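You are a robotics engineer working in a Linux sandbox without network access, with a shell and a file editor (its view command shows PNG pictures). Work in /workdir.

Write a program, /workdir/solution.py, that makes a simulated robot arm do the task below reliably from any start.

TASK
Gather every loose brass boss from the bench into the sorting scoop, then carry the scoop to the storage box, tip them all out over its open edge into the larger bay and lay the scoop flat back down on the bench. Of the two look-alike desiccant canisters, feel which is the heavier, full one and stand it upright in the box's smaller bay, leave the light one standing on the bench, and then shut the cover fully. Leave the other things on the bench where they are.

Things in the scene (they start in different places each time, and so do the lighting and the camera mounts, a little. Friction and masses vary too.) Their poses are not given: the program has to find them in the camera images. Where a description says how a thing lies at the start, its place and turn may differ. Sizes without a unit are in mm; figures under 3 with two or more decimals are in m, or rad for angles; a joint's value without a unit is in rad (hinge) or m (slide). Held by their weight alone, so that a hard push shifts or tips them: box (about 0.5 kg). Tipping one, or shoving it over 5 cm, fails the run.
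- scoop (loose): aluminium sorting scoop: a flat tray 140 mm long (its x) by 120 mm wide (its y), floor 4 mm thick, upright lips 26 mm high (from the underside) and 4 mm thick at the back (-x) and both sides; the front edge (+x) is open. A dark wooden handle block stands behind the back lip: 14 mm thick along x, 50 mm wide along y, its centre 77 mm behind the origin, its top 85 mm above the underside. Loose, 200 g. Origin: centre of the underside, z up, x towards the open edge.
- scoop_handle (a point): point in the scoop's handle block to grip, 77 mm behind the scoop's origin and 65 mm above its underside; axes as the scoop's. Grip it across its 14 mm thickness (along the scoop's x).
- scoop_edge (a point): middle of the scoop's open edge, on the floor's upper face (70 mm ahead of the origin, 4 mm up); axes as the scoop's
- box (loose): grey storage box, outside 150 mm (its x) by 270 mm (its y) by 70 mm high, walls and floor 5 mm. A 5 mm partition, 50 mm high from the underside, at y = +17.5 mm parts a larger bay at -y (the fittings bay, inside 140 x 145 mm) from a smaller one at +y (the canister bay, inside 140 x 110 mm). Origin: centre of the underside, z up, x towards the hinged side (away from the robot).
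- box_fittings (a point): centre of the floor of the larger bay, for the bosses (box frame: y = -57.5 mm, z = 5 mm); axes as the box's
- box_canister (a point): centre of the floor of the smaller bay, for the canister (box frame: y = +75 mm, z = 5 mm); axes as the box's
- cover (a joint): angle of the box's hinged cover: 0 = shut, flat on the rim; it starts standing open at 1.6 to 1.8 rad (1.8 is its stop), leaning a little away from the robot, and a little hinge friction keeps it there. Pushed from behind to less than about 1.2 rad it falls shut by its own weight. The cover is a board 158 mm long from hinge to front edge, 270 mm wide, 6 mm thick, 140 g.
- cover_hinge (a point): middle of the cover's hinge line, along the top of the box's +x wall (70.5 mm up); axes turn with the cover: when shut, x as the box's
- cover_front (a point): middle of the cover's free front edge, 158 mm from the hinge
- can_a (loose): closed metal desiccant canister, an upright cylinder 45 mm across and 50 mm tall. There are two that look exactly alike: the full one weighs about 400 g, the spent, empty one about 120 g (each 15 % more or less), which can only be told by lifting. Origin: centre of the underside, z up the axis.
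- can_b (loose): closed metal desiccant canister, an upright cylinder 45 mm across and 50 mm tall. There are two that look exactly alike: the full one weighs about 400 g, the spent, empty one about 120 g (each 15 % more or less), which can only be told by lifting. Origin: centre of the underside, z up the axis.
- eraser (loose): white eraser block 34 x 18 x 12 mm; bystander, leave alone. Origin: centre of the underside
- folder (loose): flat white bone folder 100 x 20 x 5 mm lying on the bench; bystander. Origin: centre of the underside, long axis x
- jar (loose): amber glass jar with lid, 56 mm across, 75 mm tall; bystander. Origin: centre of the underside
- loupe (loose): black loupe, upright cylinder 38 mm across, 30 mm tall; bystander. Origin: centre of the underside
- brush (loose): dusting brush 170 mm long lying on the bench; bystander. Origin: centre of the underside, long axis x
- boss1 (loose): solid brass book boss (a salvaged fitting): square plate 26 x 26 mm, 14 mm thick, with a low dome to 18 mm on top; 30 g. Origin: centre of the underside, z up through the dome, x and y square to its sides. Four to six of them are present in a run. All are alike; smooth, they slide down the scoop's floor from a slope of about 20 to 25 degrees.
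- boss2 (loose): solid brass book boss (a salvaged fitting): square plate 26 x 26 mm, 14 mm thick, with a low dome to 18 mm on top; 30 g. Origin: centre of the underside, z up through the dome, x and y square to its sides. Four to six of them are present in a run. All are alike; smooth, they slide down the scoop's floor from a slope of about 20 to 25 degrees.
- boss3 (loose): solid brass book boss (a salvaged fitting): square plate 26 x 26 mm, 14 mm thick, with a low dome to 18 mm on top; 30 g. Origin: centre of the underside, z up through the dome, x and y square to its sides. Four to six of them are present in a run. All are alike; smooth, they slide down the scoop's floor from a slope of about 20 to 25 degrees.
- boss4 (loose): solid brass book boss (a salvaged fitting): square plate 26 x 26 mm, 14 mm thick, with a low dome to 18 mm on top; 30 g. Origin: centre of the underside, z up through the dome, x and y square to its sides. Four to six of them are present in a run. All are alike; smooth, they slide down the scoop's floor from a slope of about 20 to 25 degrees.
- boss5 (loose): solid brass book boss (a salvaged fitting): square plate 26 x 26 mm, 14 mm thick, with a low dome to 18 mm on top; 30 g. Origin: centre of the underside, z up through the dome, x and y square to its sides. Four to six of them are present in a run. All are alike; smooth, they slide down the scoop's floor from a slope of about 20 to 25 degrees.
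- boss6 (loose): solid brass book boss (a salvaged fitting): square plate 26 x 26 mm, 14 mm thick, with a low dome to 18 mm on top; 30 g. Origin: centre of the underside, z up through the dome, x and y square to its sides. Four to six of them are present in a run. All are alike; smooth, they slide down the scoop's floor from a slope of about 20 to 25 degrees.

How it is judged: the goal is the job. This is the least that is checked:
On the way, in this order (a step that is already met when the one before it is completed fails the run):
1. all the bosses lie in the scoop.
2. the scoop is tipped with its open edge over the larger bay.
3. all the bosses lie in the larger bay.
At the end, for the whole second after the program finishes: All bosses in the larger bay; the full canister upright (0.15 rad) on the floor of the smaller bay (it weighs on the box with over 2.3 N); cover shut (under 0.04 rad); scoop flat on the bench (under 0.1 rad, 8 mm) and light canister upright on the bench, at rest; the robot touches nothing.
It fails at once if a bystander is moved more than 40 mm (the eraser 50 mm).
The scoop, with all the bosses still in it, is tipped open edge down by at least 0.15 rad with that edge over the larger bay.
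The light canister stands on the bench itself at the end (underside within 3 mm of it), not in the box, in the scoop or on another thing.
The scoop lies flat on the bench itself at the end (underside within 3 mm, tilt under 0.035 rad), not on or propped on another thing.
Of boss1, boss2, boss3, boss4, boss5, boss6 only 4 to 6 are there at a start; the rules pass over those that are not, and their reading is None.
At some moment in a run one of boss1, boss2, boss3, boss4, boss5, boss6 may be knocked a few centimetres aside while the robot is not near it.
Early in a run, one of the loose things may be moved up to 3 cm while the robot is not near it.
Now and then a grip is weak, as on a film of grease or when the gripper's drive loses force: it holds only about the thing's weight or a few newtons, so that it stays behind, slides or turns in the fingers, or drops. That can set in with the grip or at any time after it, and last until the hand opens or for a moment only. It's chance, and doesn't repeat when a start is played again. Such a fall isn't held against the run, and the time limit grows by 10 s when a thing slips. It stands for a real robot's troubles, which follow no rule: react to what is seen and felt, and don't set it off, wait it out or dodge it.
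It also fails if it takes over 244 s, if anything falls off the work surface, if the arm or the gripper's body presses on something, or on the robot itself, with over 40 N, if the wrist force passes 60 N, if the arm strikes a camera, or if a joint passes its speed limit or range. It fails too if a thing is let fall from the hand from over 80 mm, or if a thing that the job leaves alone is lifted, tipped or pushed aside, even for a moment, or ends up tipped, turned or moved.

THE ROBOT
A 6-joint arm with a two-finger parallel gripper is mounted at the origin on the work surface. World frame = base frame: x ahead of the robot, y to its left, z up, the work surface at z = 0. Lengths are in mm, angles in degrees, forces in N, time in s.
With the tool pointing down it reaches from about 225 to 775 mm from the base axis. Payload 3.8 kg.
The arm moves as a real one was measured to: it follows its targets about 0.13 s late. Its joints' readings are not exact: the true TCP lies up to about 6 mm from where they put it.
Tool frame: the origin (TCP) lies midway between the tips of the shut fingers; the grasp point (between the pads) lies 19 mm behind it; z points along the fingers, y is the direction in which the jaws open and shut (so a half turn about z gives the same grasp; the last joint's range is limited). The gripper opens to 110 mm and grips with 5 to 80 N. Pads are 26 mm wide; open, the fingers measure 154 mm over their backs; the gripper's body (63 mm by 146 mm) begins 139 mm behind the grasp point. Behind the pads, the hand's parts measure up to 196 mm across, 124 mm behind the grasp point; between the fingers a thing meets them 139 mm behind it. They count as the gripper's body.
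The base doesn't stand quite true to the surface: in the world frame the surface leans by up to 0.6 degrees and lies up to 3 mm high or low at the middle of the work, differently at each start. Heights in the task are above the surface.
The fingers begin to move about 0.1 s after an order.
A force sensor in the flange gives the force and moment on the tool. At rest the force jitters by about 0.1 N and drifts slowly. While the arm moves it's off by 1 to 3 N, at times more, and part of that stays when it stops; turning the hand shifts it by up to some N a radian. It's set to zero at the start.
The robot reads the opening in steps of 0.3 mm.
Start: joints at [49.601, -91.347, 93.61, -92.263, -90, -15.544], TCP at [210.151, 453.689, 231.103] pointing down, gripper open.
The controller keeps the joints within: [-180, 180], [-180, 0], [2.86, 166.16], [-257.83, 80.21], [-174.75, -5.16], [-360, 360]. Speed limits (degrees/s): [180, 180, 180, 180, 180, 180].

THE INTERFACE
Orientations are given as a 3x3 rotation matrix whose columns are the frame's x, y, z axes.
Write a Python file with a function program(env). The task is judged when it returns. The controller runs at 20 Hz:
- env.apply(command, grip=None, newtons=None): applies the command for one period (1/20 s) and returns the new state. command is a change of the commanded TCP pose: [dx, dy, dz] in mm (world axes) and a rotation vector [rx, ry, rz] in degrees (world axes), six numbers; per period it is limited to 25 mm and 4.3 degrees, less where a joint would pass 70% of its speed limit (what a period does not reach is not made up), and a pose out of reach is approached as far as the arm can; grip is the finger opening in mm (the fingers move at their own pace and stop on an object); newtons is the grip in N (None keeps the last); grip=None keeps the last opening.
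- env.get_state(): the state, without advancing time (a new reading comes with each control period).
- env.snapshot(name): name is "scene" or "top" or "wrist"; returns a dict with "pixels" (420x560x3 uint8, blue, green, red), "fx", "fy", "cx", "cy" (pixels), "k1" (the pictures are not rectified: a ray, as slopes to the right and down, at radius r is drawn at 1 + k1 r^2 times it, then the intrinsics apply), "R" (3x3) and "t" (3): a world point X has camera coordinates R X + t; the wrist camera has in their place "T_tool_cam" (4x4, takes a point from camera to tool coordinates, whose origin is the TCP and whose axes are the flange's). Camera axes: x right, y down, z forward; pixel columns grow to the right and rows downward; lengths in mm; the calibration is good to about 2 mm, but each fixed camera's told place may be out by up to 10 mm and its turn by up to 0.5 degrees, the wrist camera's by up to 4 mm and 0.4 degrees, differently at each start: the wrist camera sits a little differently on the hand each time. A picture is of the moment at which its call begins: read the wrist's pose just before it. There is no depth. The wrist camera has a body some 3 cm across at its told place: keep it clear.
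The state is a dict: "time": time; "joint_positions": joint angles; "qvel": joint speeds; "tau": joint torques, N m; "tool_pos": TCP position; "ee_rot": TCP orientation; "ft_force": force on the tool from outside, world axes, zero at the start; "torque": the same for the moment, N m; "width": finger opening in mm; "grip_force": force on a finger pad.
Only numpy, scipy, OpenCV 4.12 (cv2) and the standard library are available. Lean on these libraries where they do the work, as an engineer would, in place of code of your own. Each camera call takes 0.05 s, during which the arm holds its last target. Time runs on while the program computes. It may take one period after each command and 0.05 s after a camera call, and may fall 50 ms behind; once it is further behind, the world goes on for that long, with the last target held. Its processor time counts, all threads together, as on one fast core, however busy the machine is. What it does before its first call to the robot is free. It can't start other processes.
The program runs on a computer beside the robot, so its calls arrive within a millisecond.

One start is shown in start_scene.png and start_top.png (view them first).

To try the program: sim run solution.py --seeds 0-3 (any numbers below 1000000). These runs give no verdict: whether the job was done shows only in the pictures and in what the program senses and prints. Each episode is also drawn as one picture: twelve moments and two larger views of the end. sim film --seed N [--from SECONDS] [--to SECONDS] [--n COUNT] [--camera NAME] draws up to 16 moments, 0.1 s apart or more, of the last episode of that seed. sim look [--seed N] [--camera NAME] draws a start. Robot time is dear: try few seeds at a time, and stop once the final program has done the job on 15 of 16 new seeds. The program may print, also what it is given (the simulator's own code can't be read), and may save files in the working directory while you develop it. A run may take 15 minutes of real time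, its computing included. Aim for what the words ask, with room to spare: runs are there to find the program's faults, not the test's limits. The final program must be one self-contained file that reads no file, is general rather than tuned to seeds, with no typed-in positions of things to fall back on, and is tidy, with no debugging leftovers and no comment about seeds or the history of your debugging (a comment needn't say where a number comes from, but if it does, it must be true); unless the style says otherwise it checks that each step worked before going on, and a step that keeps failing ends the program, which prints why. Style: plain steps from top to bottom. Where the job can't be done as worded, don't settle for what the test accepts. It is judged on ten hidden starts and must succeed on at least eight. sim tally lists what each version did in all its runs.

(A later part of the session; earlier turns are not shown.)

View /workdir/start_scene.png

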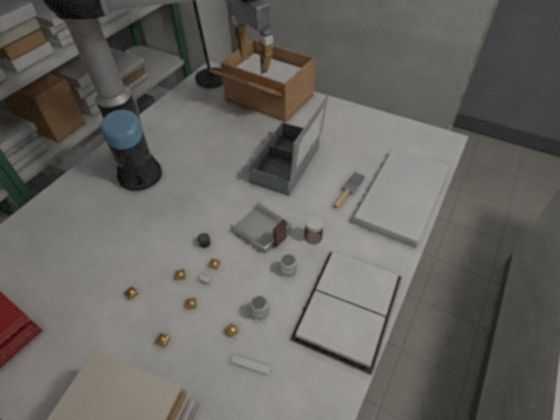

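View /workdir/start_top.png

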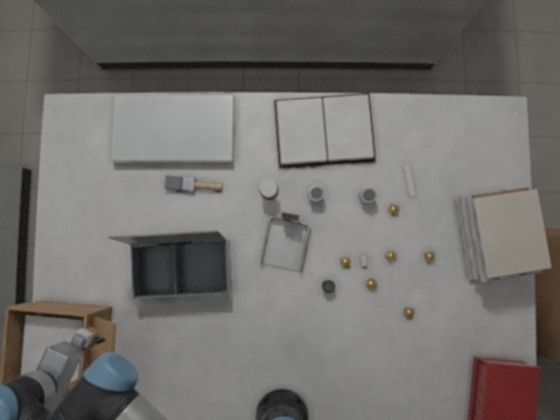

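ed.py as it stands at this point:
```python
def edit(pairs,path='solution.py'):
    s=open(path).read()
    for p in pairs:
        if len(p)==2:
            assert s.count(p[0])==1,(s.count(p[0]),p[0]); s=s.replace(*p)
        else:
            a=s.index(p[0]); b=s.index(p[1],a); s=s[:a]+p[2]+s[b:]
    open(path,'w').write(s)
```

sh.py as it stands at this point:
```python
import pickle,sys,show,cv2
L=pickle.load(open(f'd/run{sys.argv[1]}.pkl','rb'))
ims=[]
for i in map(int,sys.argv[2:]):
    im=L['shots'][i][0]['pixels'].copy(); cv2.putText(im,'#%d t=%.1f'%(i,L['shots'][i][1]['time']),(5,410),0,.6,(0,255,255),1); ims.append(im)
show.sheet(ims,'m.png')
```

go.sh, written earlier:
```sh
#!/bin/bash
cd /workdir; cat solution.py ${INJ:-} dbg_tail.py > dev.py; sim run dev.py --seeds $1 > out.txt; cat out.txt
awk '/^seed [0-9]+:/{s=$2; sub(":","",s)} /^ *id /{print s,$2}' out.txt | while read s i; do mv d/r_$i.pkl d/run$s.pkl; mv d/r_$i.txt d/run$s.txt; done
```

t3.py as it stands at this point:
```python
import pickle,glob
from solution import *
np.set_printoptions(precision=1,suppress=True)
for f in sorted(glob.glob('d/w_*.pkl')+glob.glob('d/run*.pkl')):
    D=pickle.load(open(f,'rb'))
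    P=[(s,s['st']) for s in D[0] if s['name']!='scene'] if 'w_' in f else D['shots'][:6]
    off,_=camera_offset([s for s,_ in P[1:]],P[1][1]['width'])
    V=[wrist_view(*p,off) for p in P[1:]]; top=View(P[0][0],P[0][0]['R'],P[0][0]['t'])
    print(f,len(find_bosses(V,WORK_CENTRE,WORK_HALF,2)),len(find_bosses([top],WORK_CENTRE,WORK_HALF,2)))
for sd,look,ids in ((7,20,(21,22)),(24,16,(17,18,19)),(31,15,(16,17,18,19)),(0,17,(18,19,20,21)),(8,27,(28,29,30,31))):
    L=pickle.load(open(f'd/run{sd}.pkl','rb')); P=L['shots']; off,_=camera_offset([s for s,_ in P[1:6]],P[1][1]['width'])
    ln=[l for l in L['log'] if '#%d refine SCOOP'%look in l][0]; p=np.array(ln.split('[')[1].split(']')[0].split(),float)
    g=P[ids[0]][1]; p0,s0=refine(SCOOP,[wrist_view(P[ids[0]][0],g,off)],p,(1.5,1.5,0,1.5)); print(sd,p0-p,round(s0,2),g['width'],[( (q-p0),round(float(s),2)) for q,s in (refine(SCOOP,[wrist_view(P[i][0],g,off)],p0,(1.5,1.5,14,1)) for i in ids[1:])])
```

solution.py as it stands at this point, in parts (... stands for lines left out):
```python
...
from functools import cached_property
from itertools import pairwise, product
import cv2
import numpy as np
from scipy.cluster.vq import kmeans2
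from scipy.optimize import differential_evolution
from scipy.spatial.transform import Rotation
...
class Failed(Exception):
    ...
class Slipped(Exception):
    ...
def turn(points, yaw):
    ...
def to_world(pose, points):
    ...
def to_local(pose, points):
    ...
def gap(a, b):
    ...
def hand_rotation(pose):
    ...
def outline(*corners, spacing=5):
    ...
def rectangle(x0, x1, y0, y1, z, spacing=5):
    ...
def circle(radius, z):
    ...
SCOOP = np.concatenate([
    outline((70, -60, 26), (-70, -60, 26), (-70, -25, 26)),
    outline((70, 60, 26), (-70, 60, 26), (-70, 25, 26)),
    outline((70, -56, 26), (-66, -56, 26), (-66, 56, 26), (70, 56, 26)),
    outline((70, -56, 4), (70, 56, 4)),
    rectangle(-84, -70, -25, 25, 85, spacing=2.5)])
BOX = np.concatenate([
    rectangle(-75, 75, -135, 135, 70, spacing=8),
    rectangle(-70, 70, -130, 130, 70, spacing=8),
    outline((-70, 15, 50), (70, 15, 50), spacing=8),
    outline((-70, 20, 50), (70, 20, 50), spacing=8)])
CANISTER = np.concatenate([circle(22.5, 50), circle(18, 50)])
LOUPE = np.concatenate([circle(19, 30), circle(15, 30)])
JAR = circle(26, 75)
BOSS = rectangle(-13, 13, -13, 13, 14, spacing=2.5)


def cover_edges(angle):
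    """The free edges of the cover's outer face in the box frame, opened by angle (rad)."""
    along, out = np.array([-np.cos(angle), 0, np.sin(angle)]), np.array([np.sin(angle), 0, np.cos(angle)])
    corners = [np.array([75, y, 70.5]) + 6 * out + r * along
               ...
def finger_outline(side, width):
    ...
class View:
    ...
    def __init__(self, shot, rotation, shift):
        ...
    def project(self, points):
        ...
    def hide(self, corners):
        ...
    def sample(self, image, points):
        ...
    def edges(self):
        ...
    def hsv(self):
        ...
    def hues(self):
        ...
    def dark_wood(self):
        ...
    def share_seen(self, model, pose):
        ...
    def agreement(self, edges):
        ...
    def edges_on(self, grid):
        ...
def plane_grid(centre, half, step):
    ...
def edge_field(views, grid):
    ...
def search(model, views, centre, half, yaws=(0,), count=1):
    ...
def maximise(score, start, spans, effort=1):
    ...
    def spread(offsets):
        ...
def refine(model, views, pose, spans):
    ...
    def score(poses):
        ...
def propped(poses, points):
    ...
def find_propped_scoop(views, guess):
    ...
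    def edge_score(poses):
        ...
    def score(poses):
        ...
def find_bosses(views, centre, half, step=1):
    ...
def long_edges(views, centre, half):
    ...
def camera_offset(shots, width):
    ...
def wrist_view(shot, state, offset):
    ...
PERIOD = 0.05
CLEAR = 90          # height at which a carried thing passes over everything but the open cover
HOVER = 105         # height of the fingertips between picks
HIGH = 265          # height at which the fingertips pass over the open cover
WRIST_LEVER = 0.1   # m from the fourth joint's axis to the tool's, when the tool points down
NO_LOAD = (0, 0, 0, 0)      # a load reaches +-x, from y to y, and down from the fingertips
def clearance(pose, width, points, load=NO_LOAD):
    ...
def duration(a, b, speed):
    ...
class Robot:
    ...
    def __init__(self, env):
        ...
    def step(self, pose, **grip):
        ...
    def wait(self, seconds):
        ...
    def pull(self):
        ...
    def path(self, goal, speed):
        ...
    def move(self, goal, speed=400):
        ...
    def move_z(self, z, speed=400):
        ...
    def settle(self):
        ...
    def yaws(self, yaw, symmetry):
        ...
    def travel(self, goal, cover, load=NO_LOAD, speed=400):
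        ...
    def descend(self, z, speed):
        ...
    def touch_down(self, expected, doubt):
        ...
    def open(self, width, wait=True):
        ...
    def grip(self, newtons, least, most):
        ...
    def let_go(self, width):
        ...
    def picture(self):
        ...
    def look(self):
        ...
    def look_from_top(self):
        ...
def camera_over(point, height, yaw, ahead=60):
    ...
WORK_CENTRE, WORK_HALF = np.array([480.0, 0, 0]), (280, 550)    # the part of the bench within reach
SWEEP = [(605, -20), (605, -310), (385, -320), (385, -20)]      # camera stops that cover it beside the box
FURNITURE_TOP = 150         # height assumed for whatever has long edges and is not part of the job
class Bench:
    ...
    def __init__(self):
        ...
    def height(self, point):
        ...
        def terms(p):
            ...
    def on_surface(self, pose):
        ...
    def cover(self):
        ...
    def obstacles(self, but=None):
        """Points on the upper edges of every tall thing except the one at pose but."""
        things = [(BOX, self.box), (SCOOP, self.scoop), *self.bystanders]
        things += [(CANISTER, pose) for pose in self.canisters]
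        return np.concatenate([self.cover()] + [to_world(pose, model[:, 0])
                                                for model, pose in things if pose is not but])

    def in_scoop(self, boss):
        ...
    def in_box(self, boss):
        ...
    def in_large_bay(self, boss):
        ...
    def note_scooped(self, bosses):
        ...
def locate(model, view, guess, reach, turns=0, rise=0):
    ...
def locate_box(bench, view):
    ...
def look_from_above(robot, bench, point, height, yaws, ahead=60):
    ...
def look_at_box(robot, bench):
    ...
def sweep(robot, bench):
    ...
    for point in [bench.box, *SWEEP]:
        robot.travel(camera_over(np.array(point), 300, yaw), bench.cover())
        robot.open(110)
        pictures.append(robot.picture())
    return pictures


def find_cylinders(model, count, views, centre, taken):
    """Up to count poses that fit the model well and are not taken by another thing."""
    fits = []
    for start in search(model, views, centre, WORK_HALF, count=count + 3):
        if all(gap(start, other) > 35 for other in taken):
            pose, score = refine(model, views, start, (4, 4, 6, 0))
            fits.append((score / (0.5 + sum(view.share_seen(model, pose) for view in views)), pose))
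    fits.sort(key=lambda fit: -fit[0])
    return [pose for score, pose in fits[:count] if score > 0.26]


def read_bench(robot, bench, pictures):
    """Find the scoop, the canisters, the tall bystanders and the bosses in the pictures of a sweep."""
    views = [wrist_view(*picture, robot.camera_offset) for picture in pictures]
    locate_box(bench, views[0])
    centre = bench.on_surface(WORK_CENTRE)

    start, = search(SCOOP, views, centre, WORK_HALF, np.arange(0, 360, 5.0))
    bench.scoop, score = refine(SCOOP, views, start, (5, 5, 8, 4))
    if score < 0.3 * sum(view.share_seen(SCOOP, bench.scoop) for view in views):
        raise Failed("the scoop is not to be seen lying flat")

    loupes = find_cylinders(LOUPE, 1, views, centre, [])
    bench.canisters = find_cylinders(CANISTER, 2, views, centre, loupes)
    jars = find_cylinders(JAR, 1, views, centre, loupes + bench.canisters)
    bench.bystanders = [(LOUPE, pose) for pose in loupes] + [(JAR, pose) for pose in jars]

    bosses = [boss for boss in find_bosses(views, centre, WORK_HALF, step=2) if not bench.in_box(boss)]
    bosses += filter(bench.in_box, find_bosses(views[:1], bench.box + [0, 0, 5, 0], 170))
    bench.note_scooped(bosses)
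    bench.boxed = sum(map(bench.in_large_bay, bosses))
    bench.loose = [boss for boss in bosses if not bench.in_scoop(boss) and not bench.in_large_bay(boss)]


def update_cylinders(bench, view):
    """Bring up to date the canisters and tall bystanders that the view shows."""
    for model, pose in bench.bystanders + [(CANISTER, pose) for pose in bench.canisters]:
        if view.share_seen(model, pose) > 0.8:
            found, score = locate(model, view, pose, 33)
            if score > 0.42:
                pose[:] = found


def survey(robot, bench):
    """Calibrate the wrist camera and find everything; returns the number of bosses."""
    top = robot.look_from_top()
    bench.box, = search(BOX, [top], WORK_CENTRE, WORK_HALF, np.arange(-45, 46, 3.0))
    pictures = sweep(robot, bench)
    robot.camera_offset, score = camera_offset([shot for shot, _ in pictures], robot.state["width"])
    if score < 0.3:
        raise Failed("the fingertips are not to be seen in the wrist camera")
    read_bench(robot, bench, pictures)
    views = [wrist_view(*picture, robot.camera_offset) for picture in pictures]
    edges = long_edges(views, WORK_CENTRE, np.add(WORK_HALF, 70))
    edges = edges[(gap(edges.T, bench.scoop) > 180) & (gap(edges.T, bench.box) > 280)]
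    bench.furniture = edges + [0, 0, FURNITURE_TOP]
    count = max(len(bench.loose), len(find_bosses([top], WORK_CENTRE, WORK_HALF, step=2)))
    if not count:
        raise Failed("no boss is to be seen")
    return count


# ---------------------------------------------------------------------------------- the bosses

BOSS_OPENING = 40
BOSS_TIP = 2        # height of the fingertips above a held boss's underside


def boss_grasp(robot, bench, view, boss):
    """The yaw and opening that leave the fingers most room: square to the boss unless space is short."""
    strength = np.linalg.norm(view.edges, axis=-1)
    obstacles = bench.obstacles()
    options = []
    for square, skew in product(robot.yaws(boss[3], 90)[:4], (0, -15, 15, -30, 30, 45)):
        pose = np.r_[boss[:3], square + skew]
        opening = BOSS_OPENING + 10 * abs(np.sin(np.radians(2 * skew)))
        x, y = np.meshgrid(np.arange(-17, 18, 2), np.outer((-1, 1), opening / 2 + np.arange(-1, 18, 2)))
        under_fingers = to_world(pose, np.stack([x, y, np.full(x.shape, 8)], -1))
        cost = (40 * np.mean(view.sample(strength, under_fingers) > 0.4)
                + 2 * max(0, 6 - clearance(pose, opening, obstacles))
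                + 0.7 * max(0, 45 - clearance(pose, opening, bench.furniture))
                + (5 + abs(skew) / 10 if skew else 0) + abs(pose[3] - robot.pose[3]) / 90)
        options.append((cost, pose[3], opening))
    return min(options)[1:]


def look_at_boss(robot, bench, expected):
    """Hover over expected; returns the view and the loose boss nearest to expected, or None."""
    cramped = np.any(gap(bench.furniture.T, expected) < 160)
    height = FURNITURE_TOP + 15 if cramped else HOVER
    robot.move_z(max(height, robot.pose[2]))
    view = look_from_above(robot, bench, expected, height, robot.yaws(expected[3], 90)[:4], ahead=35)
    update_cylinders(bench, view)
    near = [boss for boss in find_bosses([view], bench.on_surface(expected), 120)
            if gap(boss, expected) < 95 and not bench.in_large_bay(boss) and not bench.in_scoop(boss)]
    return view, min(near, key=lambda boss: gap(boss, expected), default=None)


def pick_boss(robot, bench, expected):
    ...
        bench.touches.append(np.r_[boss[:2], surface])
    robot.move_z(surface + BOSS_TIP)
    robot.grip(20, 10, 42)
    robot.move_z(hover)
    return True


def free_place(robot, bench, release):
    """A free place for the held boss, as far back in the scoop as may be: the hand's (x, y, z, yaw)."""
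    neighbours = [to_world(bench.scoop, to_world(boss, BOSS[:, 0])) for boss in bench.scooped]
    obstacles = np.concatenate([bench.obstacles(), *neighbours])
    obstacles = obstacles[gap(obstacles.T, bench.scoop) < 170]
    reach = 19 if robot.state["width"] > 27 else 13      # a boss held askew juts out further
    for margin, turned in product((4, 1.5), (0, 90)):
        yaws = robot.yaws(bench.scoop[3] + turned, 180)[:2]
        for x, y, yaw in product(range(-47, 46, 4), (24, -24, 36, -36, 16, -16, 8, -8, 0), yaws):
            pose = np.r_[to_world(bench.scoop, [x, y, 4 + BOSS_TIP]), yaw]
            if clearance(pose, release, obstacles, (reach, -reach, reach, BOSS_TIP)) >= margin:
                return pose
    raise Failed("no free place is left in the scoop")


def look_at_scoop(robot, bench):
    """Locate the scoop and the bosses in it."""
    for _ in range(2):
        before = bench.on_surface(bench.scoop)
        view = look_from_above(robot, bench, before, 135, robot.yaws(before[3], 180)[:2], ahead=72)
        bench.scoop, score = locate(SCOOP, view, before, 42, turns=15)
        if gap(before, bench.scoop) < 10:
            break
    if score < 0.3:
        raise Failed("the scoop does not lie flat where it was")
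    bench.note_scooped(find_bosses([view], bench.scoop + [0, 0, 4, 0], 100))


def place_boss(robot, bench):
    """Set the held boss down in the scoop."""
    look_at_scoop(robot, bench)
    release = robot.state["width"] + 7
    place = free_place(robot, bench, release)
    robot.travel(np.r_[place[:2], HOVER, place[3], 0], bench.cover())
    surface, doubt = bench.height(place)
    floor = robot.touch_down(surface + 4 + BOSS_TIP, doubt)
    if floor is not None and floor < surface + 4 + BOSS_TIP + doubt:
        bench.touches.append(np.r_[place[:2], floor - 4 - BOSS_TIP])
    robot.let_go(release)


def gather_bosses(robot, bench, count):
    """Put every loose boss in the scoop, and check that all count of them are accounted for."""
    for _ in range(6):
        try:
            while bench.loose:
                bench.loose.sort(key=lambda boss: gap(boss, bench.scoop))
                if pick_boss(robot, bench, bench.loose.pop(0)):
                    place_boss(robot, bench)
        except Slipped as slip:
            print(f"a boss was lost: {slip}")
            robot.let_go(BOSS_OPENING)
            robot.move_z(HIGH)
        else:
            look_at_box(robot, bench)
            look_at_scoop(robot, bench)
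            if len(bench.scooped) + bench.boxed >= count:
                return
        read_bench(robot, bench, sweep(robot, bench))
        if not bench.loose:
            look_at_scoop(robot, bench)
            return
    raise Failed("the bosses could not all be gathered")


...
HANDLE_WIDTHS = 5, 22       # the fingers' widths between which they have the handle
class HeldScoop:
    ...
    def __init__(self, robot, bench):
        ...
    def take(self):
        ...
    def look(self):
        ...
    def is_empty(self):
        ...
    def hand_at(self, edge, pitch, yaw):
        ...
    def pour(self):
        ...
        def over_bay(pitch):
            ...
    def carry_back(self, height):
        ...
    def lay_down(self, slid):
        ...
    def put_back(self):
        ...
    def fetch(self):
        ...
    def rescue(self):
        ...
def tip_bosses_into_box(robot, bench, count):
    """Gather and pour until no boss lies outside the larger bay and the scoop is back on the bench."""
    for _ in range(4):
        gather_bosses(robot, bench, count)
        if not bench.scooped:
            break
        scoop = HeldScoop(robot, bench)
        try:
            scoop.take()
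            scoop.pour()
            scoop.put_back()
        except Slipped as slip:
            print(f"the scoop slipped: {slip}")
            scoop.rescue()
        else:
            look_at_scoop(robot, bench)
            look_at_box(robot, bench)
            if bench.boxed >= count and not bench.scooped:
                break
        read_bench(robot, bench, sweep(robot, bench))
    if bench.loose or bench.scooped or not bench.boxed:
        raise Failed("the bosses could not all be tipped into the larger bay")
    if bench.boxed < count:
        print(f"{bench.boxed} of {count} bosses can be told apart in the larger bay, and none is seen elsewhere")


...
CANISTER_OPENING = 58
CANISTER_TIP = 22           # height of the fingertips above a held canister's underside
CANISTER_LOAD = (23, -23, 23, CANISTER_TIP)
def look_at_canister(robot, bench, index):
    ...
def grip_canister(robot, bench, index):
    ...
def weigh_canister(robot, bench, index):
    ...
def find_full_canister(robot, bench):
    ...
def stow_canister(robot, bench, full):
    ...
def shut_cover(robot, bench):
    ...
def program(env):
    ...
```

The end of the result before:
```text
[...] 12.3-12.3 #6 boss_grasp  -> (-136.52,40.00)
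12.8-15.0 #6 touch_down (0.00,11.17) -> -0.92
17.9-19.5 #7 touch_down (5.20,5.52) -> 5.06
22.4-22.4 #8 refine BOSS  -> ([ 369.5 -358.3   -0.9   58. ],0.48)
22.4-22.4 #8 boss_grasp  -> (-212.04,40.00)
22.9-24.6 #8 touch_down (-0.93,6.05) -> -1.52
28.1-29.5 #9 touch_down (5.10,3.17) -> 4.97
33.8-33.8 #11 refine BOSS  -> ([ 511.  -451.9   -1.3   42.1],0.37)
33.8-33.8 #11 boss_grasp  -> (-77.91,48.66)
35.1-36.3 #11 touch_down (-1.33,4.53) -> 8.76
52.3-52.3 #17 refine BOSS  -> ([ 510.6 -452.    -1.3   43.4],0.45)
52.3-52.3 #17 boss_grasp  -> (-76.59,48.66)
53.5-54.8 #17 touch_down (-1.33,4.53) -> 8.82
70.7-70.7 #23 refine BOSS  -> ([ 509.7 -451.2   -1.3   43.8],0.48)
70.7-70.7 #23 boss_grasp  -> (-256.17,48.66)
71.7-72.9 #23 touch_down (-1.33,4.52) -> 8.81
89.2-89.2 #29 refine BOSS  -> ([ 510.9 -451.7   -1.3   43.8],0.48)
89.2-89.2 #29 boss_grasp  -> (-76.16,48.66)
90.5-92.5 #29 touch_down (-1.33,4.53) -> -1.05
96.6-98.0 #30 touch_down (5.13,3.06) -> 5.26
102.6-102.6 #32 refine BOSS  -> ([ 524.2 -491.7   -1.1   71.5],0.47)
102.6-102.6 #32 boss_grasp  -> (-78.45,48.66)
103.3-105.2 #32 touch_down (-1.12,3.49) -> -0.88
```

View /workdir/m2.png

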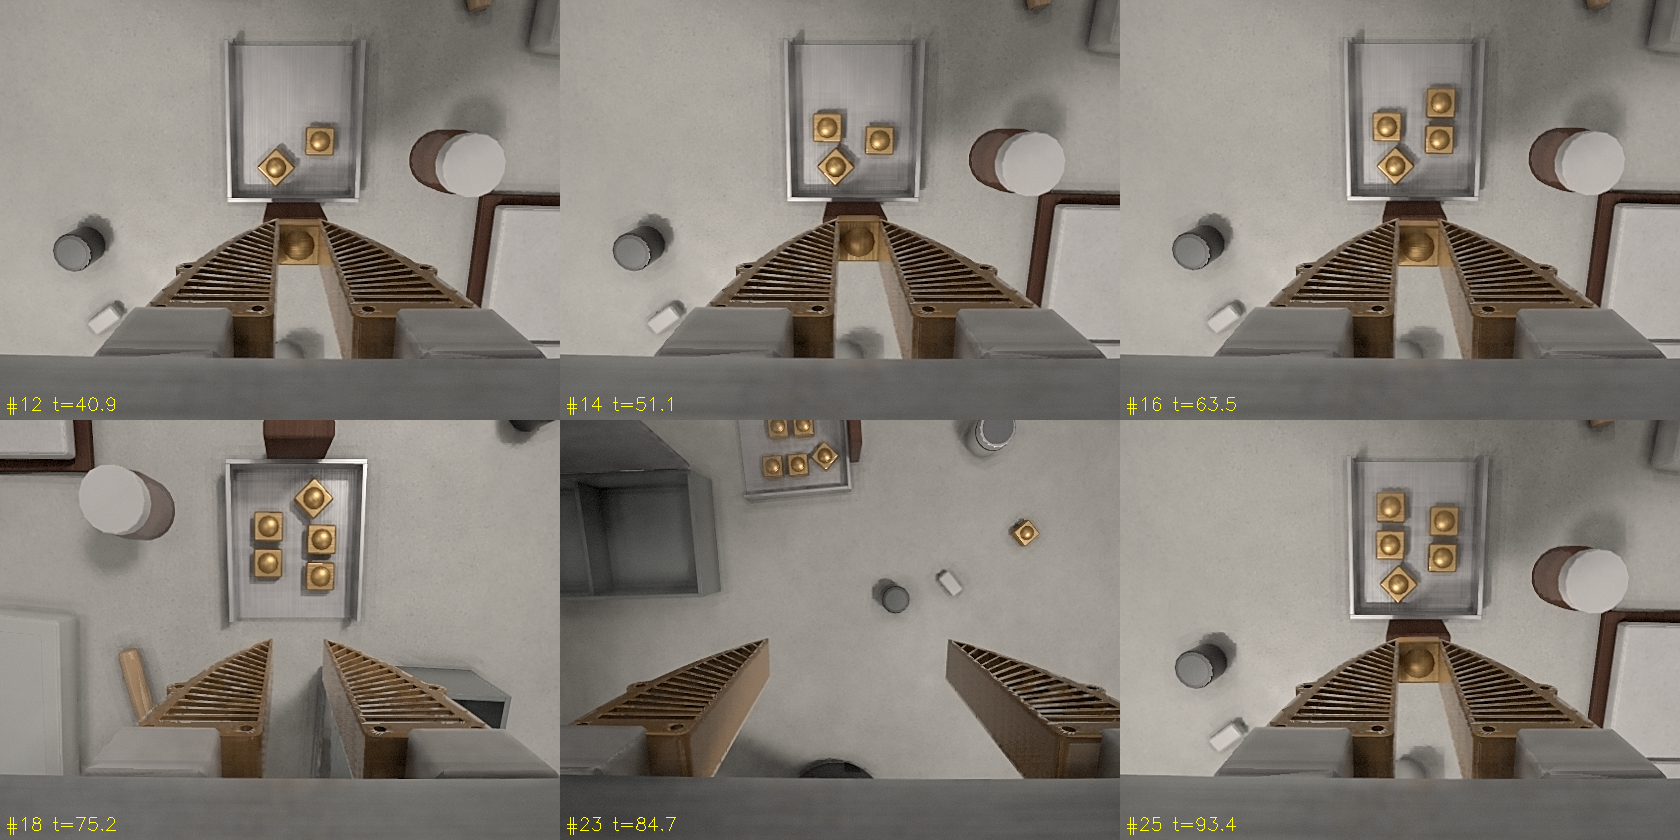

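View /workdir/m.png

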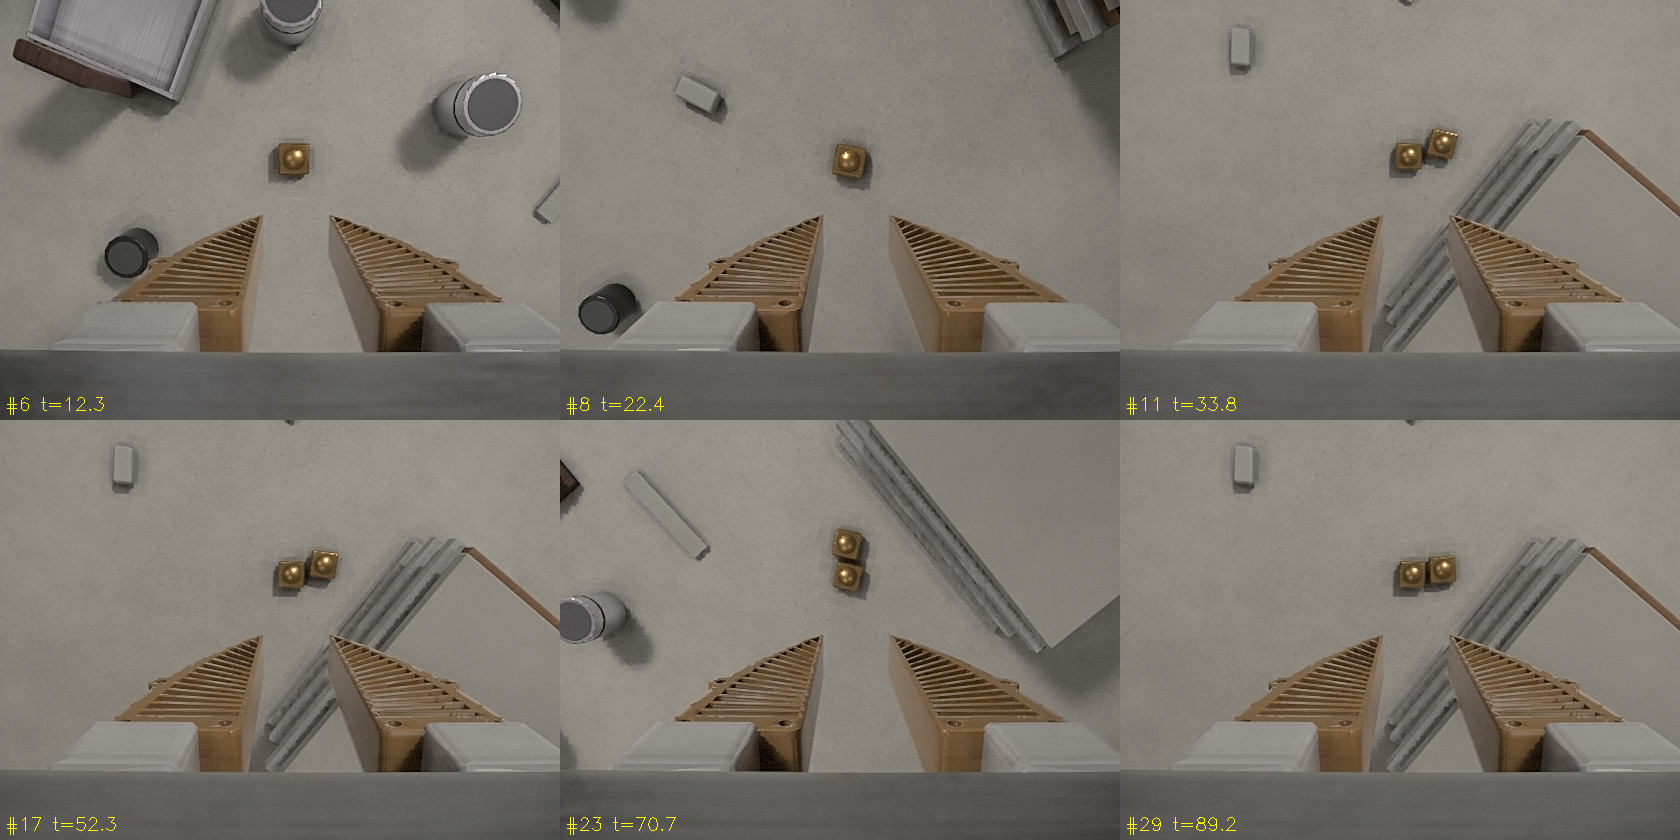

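```bash
cd /workdir; python3 - <<'E'
from ed import edit
edit([
('''def boss_grasp(robot, bench, view, boss):''','''def boss_grasp(robot, bench, view, boss):'''),
('''    obstacles = bench.obstacles()
    options = []
''','''    others = [to_world(other, BOSS[:, 0]) for other in find_bosses([view], boss, 90) if gap(other, boss) > 10]
    obstacles = np.concatenate([bench.obstacles(), *others])
    options = []
'''),
('''        cost = (40''','''        options.append''','''        room = clearance(pose, opening, obstacles)
        cost = (40 * np.mean(view.sample(strength, under_fingers) > 0.4)
                + 2 * max(0, 4 - room) + 15 * max(0, -room)
                + 0.7 * max(0, 40 - clearance(pose, opening, bench.furniture))
                + (10 + abs(skew) / 10 if skew else 0) + abs(pose[3] - robot.pose[3]) / 90)
'''),
('def free_place','def look_at_scoop','''def free_place(robot, bench, release):
    """Where to set the held boss down: far back on the scoop's floor or, if that is full, on the others."""
    neighbours = [to_world(bench.scoop, to_world(boss, BOSS[:, 0])) for boss in bench.scooped]
    obstacles = np.concatenate([bench.obstacles(), *neighbours])
    obstacles = obstacles[gap(obstacles.T, bench.scoop) < 170]
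    reach = 19 if robot.state["width"] > 27 else 13      # a boss held askew juts out further
    for front, margin, turned in product((40, 54), (4, 1.5), (0, 90)):
        yaws = robot.yaws(bench.scoop[3] + turned, 180)[:2]
        for x, y, yaw in product(range(-47, front, 3), (24, -24, 36, -36, 18, -18, 8, -8, 0), yaws):
            pose = np.r_[to_world(bench.scoop, [x, y, 4 + BOSS_TIP]), yaw]
            if clearance(pose, release, obstacles, (reach, -reach, reach, BOSS_TIP)) >= margin:
                return pose
    return np.r_[to_world(bench.scoop, [-10, 0, 22 + BOSS_TIP]), robot.pose[3]]


'''),
('''    surface, doubt = bench.height(place)
''','''    robot.let_go(release)''','''    surface, doubt = bench.height(place)
    landed = robot.touch_down(place[2], doubt)
    if landed is not None and landed < surface + 4 + BOSS_TIP + doubt:
        bench.touches.append(np.r_[place[:2], landed - 4 - BOSS_TIP])
'''),
('def gather_bosses','# ------','''def scoop_loose_bosses(robot, bench):
    """Move the known loose bosses to the scoop; one that is lost is looked for where the hand then was."""
    slips = 0
    while bench.loose:
        bench.loose.sort(key=lambda boss: gap(boss, bench.scoop))
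        try:
            if pick_boss(robot, bench, bench.loose.pop(0)):
                place_boss(robot, bench)
        except Slipped as slip:
            print(f"a boss was lost: {slip}")
            slips += 1
            if slips > 6:
                raise Failed("bosses keep getting lost") from slip
            robot.let_go(BOSS_OPENING)
            bench.loose.append(bench.on_surface(robot.pose[:4]))


def gather_bosses(robot, bench, count):
    """Put every loose boss in the scoop, and search the bench again unless all count are accounted for."""
    for _ in range(4):
        scoop_loose_bosses(robot, bench)
        look_at_box(robot, bench)
        look_at_scoop(robot, bench)
        if len(bench.scooped) + bench.boxed >= count:
            return
        read_bench(robot, bench, sweep(robot, bench))
        if not bench.loose:
            look_at_scoop(robot, bench)
            return
    raise Failed("the bosses could not all be gathered")


'''),
('''        if not bench.scooped:
            break
        scoop = HeldScoop''','''        scoop = HeldScoop'''),
('''        read_bench(robot, bench, sweep(robot, bench))
    if bench.loose or bench.scooped or not bench.boxed:
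        raise Failed("the bosses could not all be tipped into the larger bay")
    if bench.boxed < count:
        print(f"{bench.boxed} of {count} bosses can be told apart in the larger bay, and none is seen elsewhere")
''','''        read_bench(robot, bench, sweep(robot, bench))
        if bench.boxed and not bench.loose and not bench.scooped:
            look_at_scoop(robot, bench)
            print(f"{bench.boxed} of {count} bosses can be told apart in the larger bay, and none is seen elsewhere")
            return
    raise Failed("the bosses could not all be tipped into the larger bay")
'''),
('''            if bench.boxed >= count and not bench.scooped:
                break
''','''            if bench.boxed >= count and not bench.scooped:
                return
'''),
])
E
grep boss_grasp d/run20?.txt | grep -v ",40.00"; python3 sh.py 201 6 8; ./go.sh 201,205 | grep -v -E "printed|drawn| id "; grep -E "boss_grasp|free_pl" d/run20[15].txt
```

View /workdir/m.png

```text
d/run200.txt:51.2-51.2 #14 boss_grasp  -> (-86.36,48.66)
d/run201.txt:12.5-12.5 #6 boss_grasp  -> (-162.20,50.00)
d/run205.txt:33.8-33.8 #11 boss_grasp  -> (-77.91,48.66)
d/run205.txt:52.3-52.3 #17 boss_grasp  -> (-76.59,48.66)
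d/run205.txt:70.7-70.7 #23 boss_grasp  -> (-256.17,48.66)
d/run205.txt:89.2-89.2 #29 boss_grasp  -> (-76.16,48.66)
d/run205.txt:102.6-102.6 #32 boss_grasp  -> (-78.45,48.66)
seed 201: ran (138.8 s, 3.05 s of it while the program computed)
  peaks (forces smoothed over 0.04 s; joint_speed as a share of its limit): {'wrist_N': 14.9, 'joint_speed': 0.61}
    the canisters weigh 3.8 N and 1.3 N
    done: 6 bosses and the full canister are in the box, and the cover is shut
seed 205: ran (118.42 s, 3.23 s of it while the program computed)
  peaks (forces smoothed over 0.04 s; joint_speed as a share of its limit): {'wrist_N': 16.08, 'joint_speed': 0.49}
    the canisters weigh 3.9 N and 1.6 N
    done: 4 bosses and the full canister are in the box, and the cover is shut
2 run
d/run201.txt:12.5-12.5 #6 boss_grasp  -> (-205.66,40.00)
d/run201.txt:19.4-19.4 #7 free_place  -> [ 502.     8.2    6.2 -265.5]
d/run201.txt:24.9-24.9 #9 boss_grasp  -> (-136.15,40.00)
d/run201.txt:31.5-31.5 #10 free_place  -> [553.9  12.4   7.3 -85.5]
d/run201.txt:36.3-36.3 #11 boss_grasp  -> (-93.81,40.00)
d/run201.txt:41.0-41.0 #12 free_place  -> [502.1  37.2   5.2 -85.3]
d/run201.txt:46.1-46.1 #13 boss_grasp  -> (36.71,40.00)
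d/run201.txt:53.6-53.6 #14 free_place  -> [550.   44.    4.5 -85.3]
d/run201.txt:58.8-58.8 #15 boss_grasp  -> (-115.99,40.00)
d/run201.txt:63.8-63.8 #16 free_place  -> [499.9  69.9   3.9 -85.4]
d/run201.txt:69.1-69.1 #17 boss_grasp  -> (-72.67,40.00)
d/run201.txt:74.2-74.2 #18 free_place  -> [548.   73.6   3.7 -85.4]
d/run205.txt:12.3-12.3 #6 boss_grasp  -> (-136.52,40.00)
d/run205.txt:17.4-17.4 #7 free_place  -> [ 442.9   39.3    5.2 -158.5]
d/run205.txt:22.4-22.4 #8 boss_grasp  -> (-211.77,40.00)
d/run205.txt:27.6-27.6 #9 free_place  -> [ 460.7   -5.5    5.2 -158.4]
d/run205.txt:33.8-33.8 #11 boss_grasp  -> (-226.21,40.00)
d/run205.txt:41.2-41.2 #12 free_place  -> [ 469.7   53.3    5.2 -158.4]
d/run205.txt:47.1-47.1 #13 boss_grasp  -> (-85.70,48.66)
d/run205.txt:53.7-53.7 #14 free_place  -> [ 510.4   24.2    5.2 -158.4]
```

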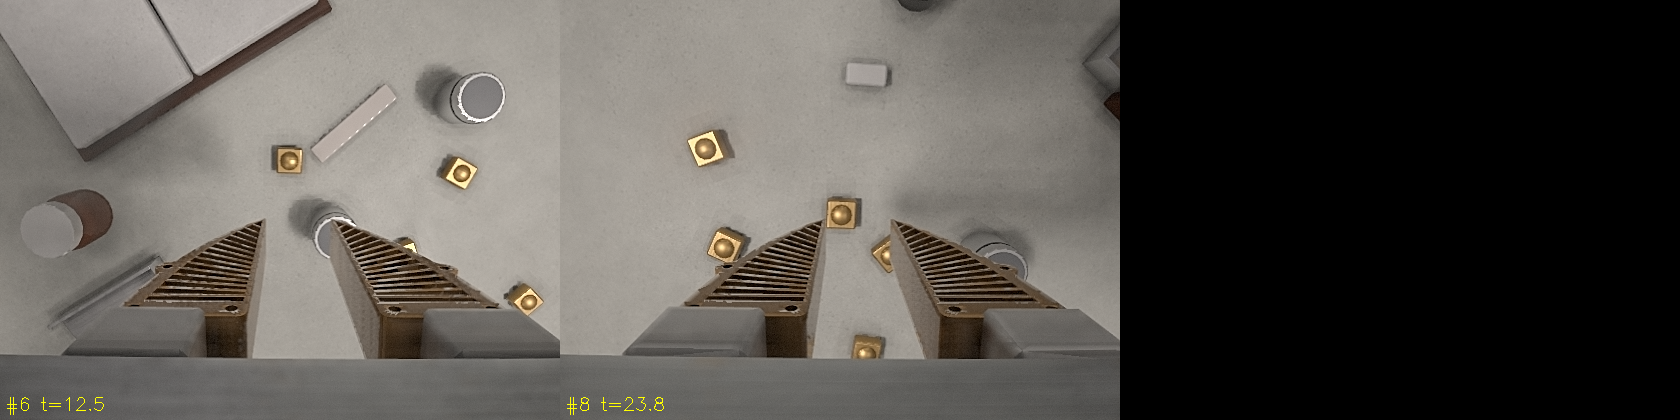

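```bash
cd /workdir; grep -m2 touch_down d/run201.txt; python3 - <<'E'
from ed import edit
edit([
("BOSS = rect","FOLDER = rectangle(-50, 50, -10, 10, 5, spacing=3)\nERASER = rectangle(-17, 17, -9, 9, 12, spacing=2.5)\nBOSS = rect"),
('def find_cylinders','def read_bench','''def find_things(model, count, views, centre, taken, yaws=(0,)):
    """Up to count poses that fit the model well, away from the points that other things have taken."""
    fits = []
    for start in search(model, views, centre, WORK_HALF, yaws, count + len(taken) + 2):
        if all(gap(start, other) > 25 for other in taken):
            pose, score = refine(model, views, start, (4, 4, 6, 6 * (len(yaws) > 1)))
            fits.append((score / (0.5 + sum(view.share_seen(model, pose) for view in views)), pose))
        if len(fits) > count + 1:
            break
    fits.sort(key=lambda fit: -fit[0])
    return [pose for score, pose in fits[:count] if score > 0.26]


'''),
('''    loupes = find_cyl''','''    bosses = [boss for''',''),
('''    bench.note_scooped(bosses)
    bench.boxed = sum(map(bench.in_large_bay, bosses))
    bench.loose = [boss for boss in bosses if not bench.in_scoop(boss) and not bench.in_large_bay(boss)]
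''','''    bench.note_scooped(bosses)
    bench.boxed = sum(map(bench.in_large_bay, bosses))
    bench.loose = [boss for boss in bosses if not bench.in_scoop(boss) and not bench.in_large_bay(boss)]

    loupes = find_things(LOUPE, 1, views, centre, bosses)
    bench.canisters = find_things(CANISTER, 2, views, centre, bosses + loupes)
    bench.bystanders = [(LOUPE, pose) for pose in loupes]
    taken = bosses + loupes + bench.canisters + [to_world(bench.scoop, [-77, 0, 0])]
    for model, yaws in ((JAR, (0,)), (FOLDER, np.arange(0, 180, 6.0)), (ERASER, np.arange(0, 180, 10.0))):
        for pose in find_things(model, 1, views, centre, taken, yaws):
            bench.bystanders.append((model, pose))
            taken += list(to_world(pose, model[::10, 0]))
'''),
('def update_cylinders','def survey','''def update_neighbours(bench, view):
    """Bring up to date the canisters and bystanders that the view shows."""
    for model, pose in bench.bystanders + [(CANISTER, pose) for pose in bench.canisters]:
        if view.share_seen(model, pose) > 0.7:
            found, score = locate(model, view, pose, 33, turns=24 * (model is FOLDER or model is ERASER))
            if score > 0.42:
                pose[:] = found


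'''),
("Find the scoop, the canisters, the tall bystanders and the bosses","Find the scoop, the bosses, the canisters and the bystanders"),
("upper edges of every tall thing except","upper edges of every thing but the bosses, except"),
])
s=open('solution.py').read().replace('update_cylinders','update_neighbours'); open('solution.py','w').write(s)
E
cat > t8.py <<'E'
import pickle,glob,show,time,solution,types
from solution import *
ims=[]; R=solution.refine; sc=[]
def rr(m,V,p,sp):
    q,s=R(m,V,p,sp)
    if m is FOLDER or m is ERASER: sc.append(('F' if m is FOLDER else 'E')+'%.2f'%(s/(.5+sum(v.share_seen(m,q) for v in V))))
    return q,s
solution.refine=rr
for f in sorted(glob.glob('d/run*.pkl')):
    L=pickle.load(open(f,'rb')); P=L['shots'][:6]; sc.clear()
    off,_=camera_offset([s for s,_ in P[1:]],P[1][1]['width']); V=[wrist_view(*p,off) for p in P[1:]]
    b=Bench(); b.box=np.array([l for l in L['log'] if 'refine BOX' in l][0].split('[')[1].split(']')[0].split(),float)
    t=time.process_time(); read_bench(types.SimpleNamespace(camera_offset=off),b,P[1:]); print(f,round(time.process_time()-t,1),len(b.canisters),len(b.bystanders),*sc)
    g=plane_grid(np.array([480,-150,8.]),(280,380),2.5); w=sum(v.sample(v.usable,g) for v in V)+1e-3
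    im=np.uint8(sum(v.sample(v.shot['pixels']*v.usable[...,None],g) for v in V)/w[...,None]).copy()
    for m,p in b.bystanders+[(CANISTER,c) for c in b.canisters]:
        c=(0,0,255) if m is FOLDER else (255,0,0) if m is ERASER else (0,255,0) if m is CANISTER else (0,255,255)
        for q in to_world(p,m[::2,0]): cv2.circle(im,(int((q[0]-200)/2.5),int((q[1]+530)/2.5)),0,c,-1)
    ims.append(np.ascontiguousarray(im.transpose(1,0,2)[::-1,::-1]))
show.sheet(ims,'m.png',6)
E
python3 t8.py
```

View /workdir/m.png

```text
13.0-15.5 #6 touch_down (0.00,11.70) -> 0.30
20.2-21.8 #7 touch_down (6.24,5.82) -> 6.58
d/run0.pkl 2.7 2 4 F0.34 F0.36 F0.35 E0.43 E0.32 E0.34
d/run100.pkl 2.6 2 4 F0.30 F0.41 F0.38 E0.42 E0.30 E0.29
d/run101.pkl 2.6 2 4 F0.34 F0.40 F0.41 E0.43 E0.30 E0.29
d/run102.pkl 2.6 2 4 F0.40 F0.41 F0.40 E0.38 E0.33 E0.40
d/run103.pkl 2.7 2 4 F0.32 F0.29 F0.29 E0.37 E0.33 E0.32
d/run104.pkl 2.8 2 4 F0.33 F0.32 F0.27 E0.36 E0.31 E0.26
d/run105.pkl 2.6 2 4 F0.44 F0.43 F0.42 E0.39 E0.35 E0.30
d/run106.pkl 2.6 2 4 F0.37 F0.37 F0.34 E0.43 E0.31 E0.35
d/run107.pkl 2.6 2 4 F0.34 F0.34 F0.31 E0.41 E0.32 E0.30
d/run11.pkl 2.6 2 4 F0.44 F0.39 F0.30 E0.32 E0.29 E0.33
d/run12.pkl 2.6 2 4 F0.50 F0.38 F0.37 E0.45 E0.36 E0.34
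d/run13.pkl 2.6 2 4 F0.42 F0.40 F0.38 E0.44 E0.35 E0.29
d/run15.pkl 2.7 2 4 F0.46 F0.40 F0.43 E0.40 E0.35 E0.28
d/run200.pkl 2.7 2 4 F0.33 F0.31 F0.29 E0.36 E0.30 E0.34
d/run201.pkl 2.7 2 4 F0.33 F0.32 F0.43 E0.36 E0.29 E0.30
d/run202.pkl 2.7 2 4 F0.33 F0.30 F0.28 E0.38 E0.30 E0.30
d/run203.pkl 2.6 2 4 F0.38 F0.34 F0.36 E0.36 E0.28 E0.37
d/run204.pkl 2.5 2 4 F0.47 F0.47 F0.45 E0.46 E0.37 E0.36
d/run205.pkl 2.6 2 4 F0.41 F0.43 F0.39 E0.36 E0.35 E0.29
d/run206.pkl 2.6 2 4 F0.33 F0.31 F0.40 E0.40 E0.29 E0.30
d/run207.pkl 2.6 2 4 F0.47 F0.45 F0.42 E0.35 E0.35 E0.32
d/run21.pkl 2.6 2 4 F0.46 F0.46 F0.43 E0.37 E0.36 E0.34
d/run24.pkl 2.6 2 4 F0.43 F0.43 F0.40 E0.45 E0.35 E0.35
d/run28.pkl 2.6 2 4 F0.47 F0.44 F0.42 E0.43 E0.35 E0.32
d/run31.pkl 2.6 2 4 F0.45 F0.33 F0.40 E0.42 E0.30 E0.30
d/run7.pkl 2.5 2 3 F0.48 F0.40 F0.45 E0.38 E0.28 E0.33
d/run8.pkl 2.5 2 4 F0.34 F0.37 F0.38 E0.38 E0.30 E0.31
```

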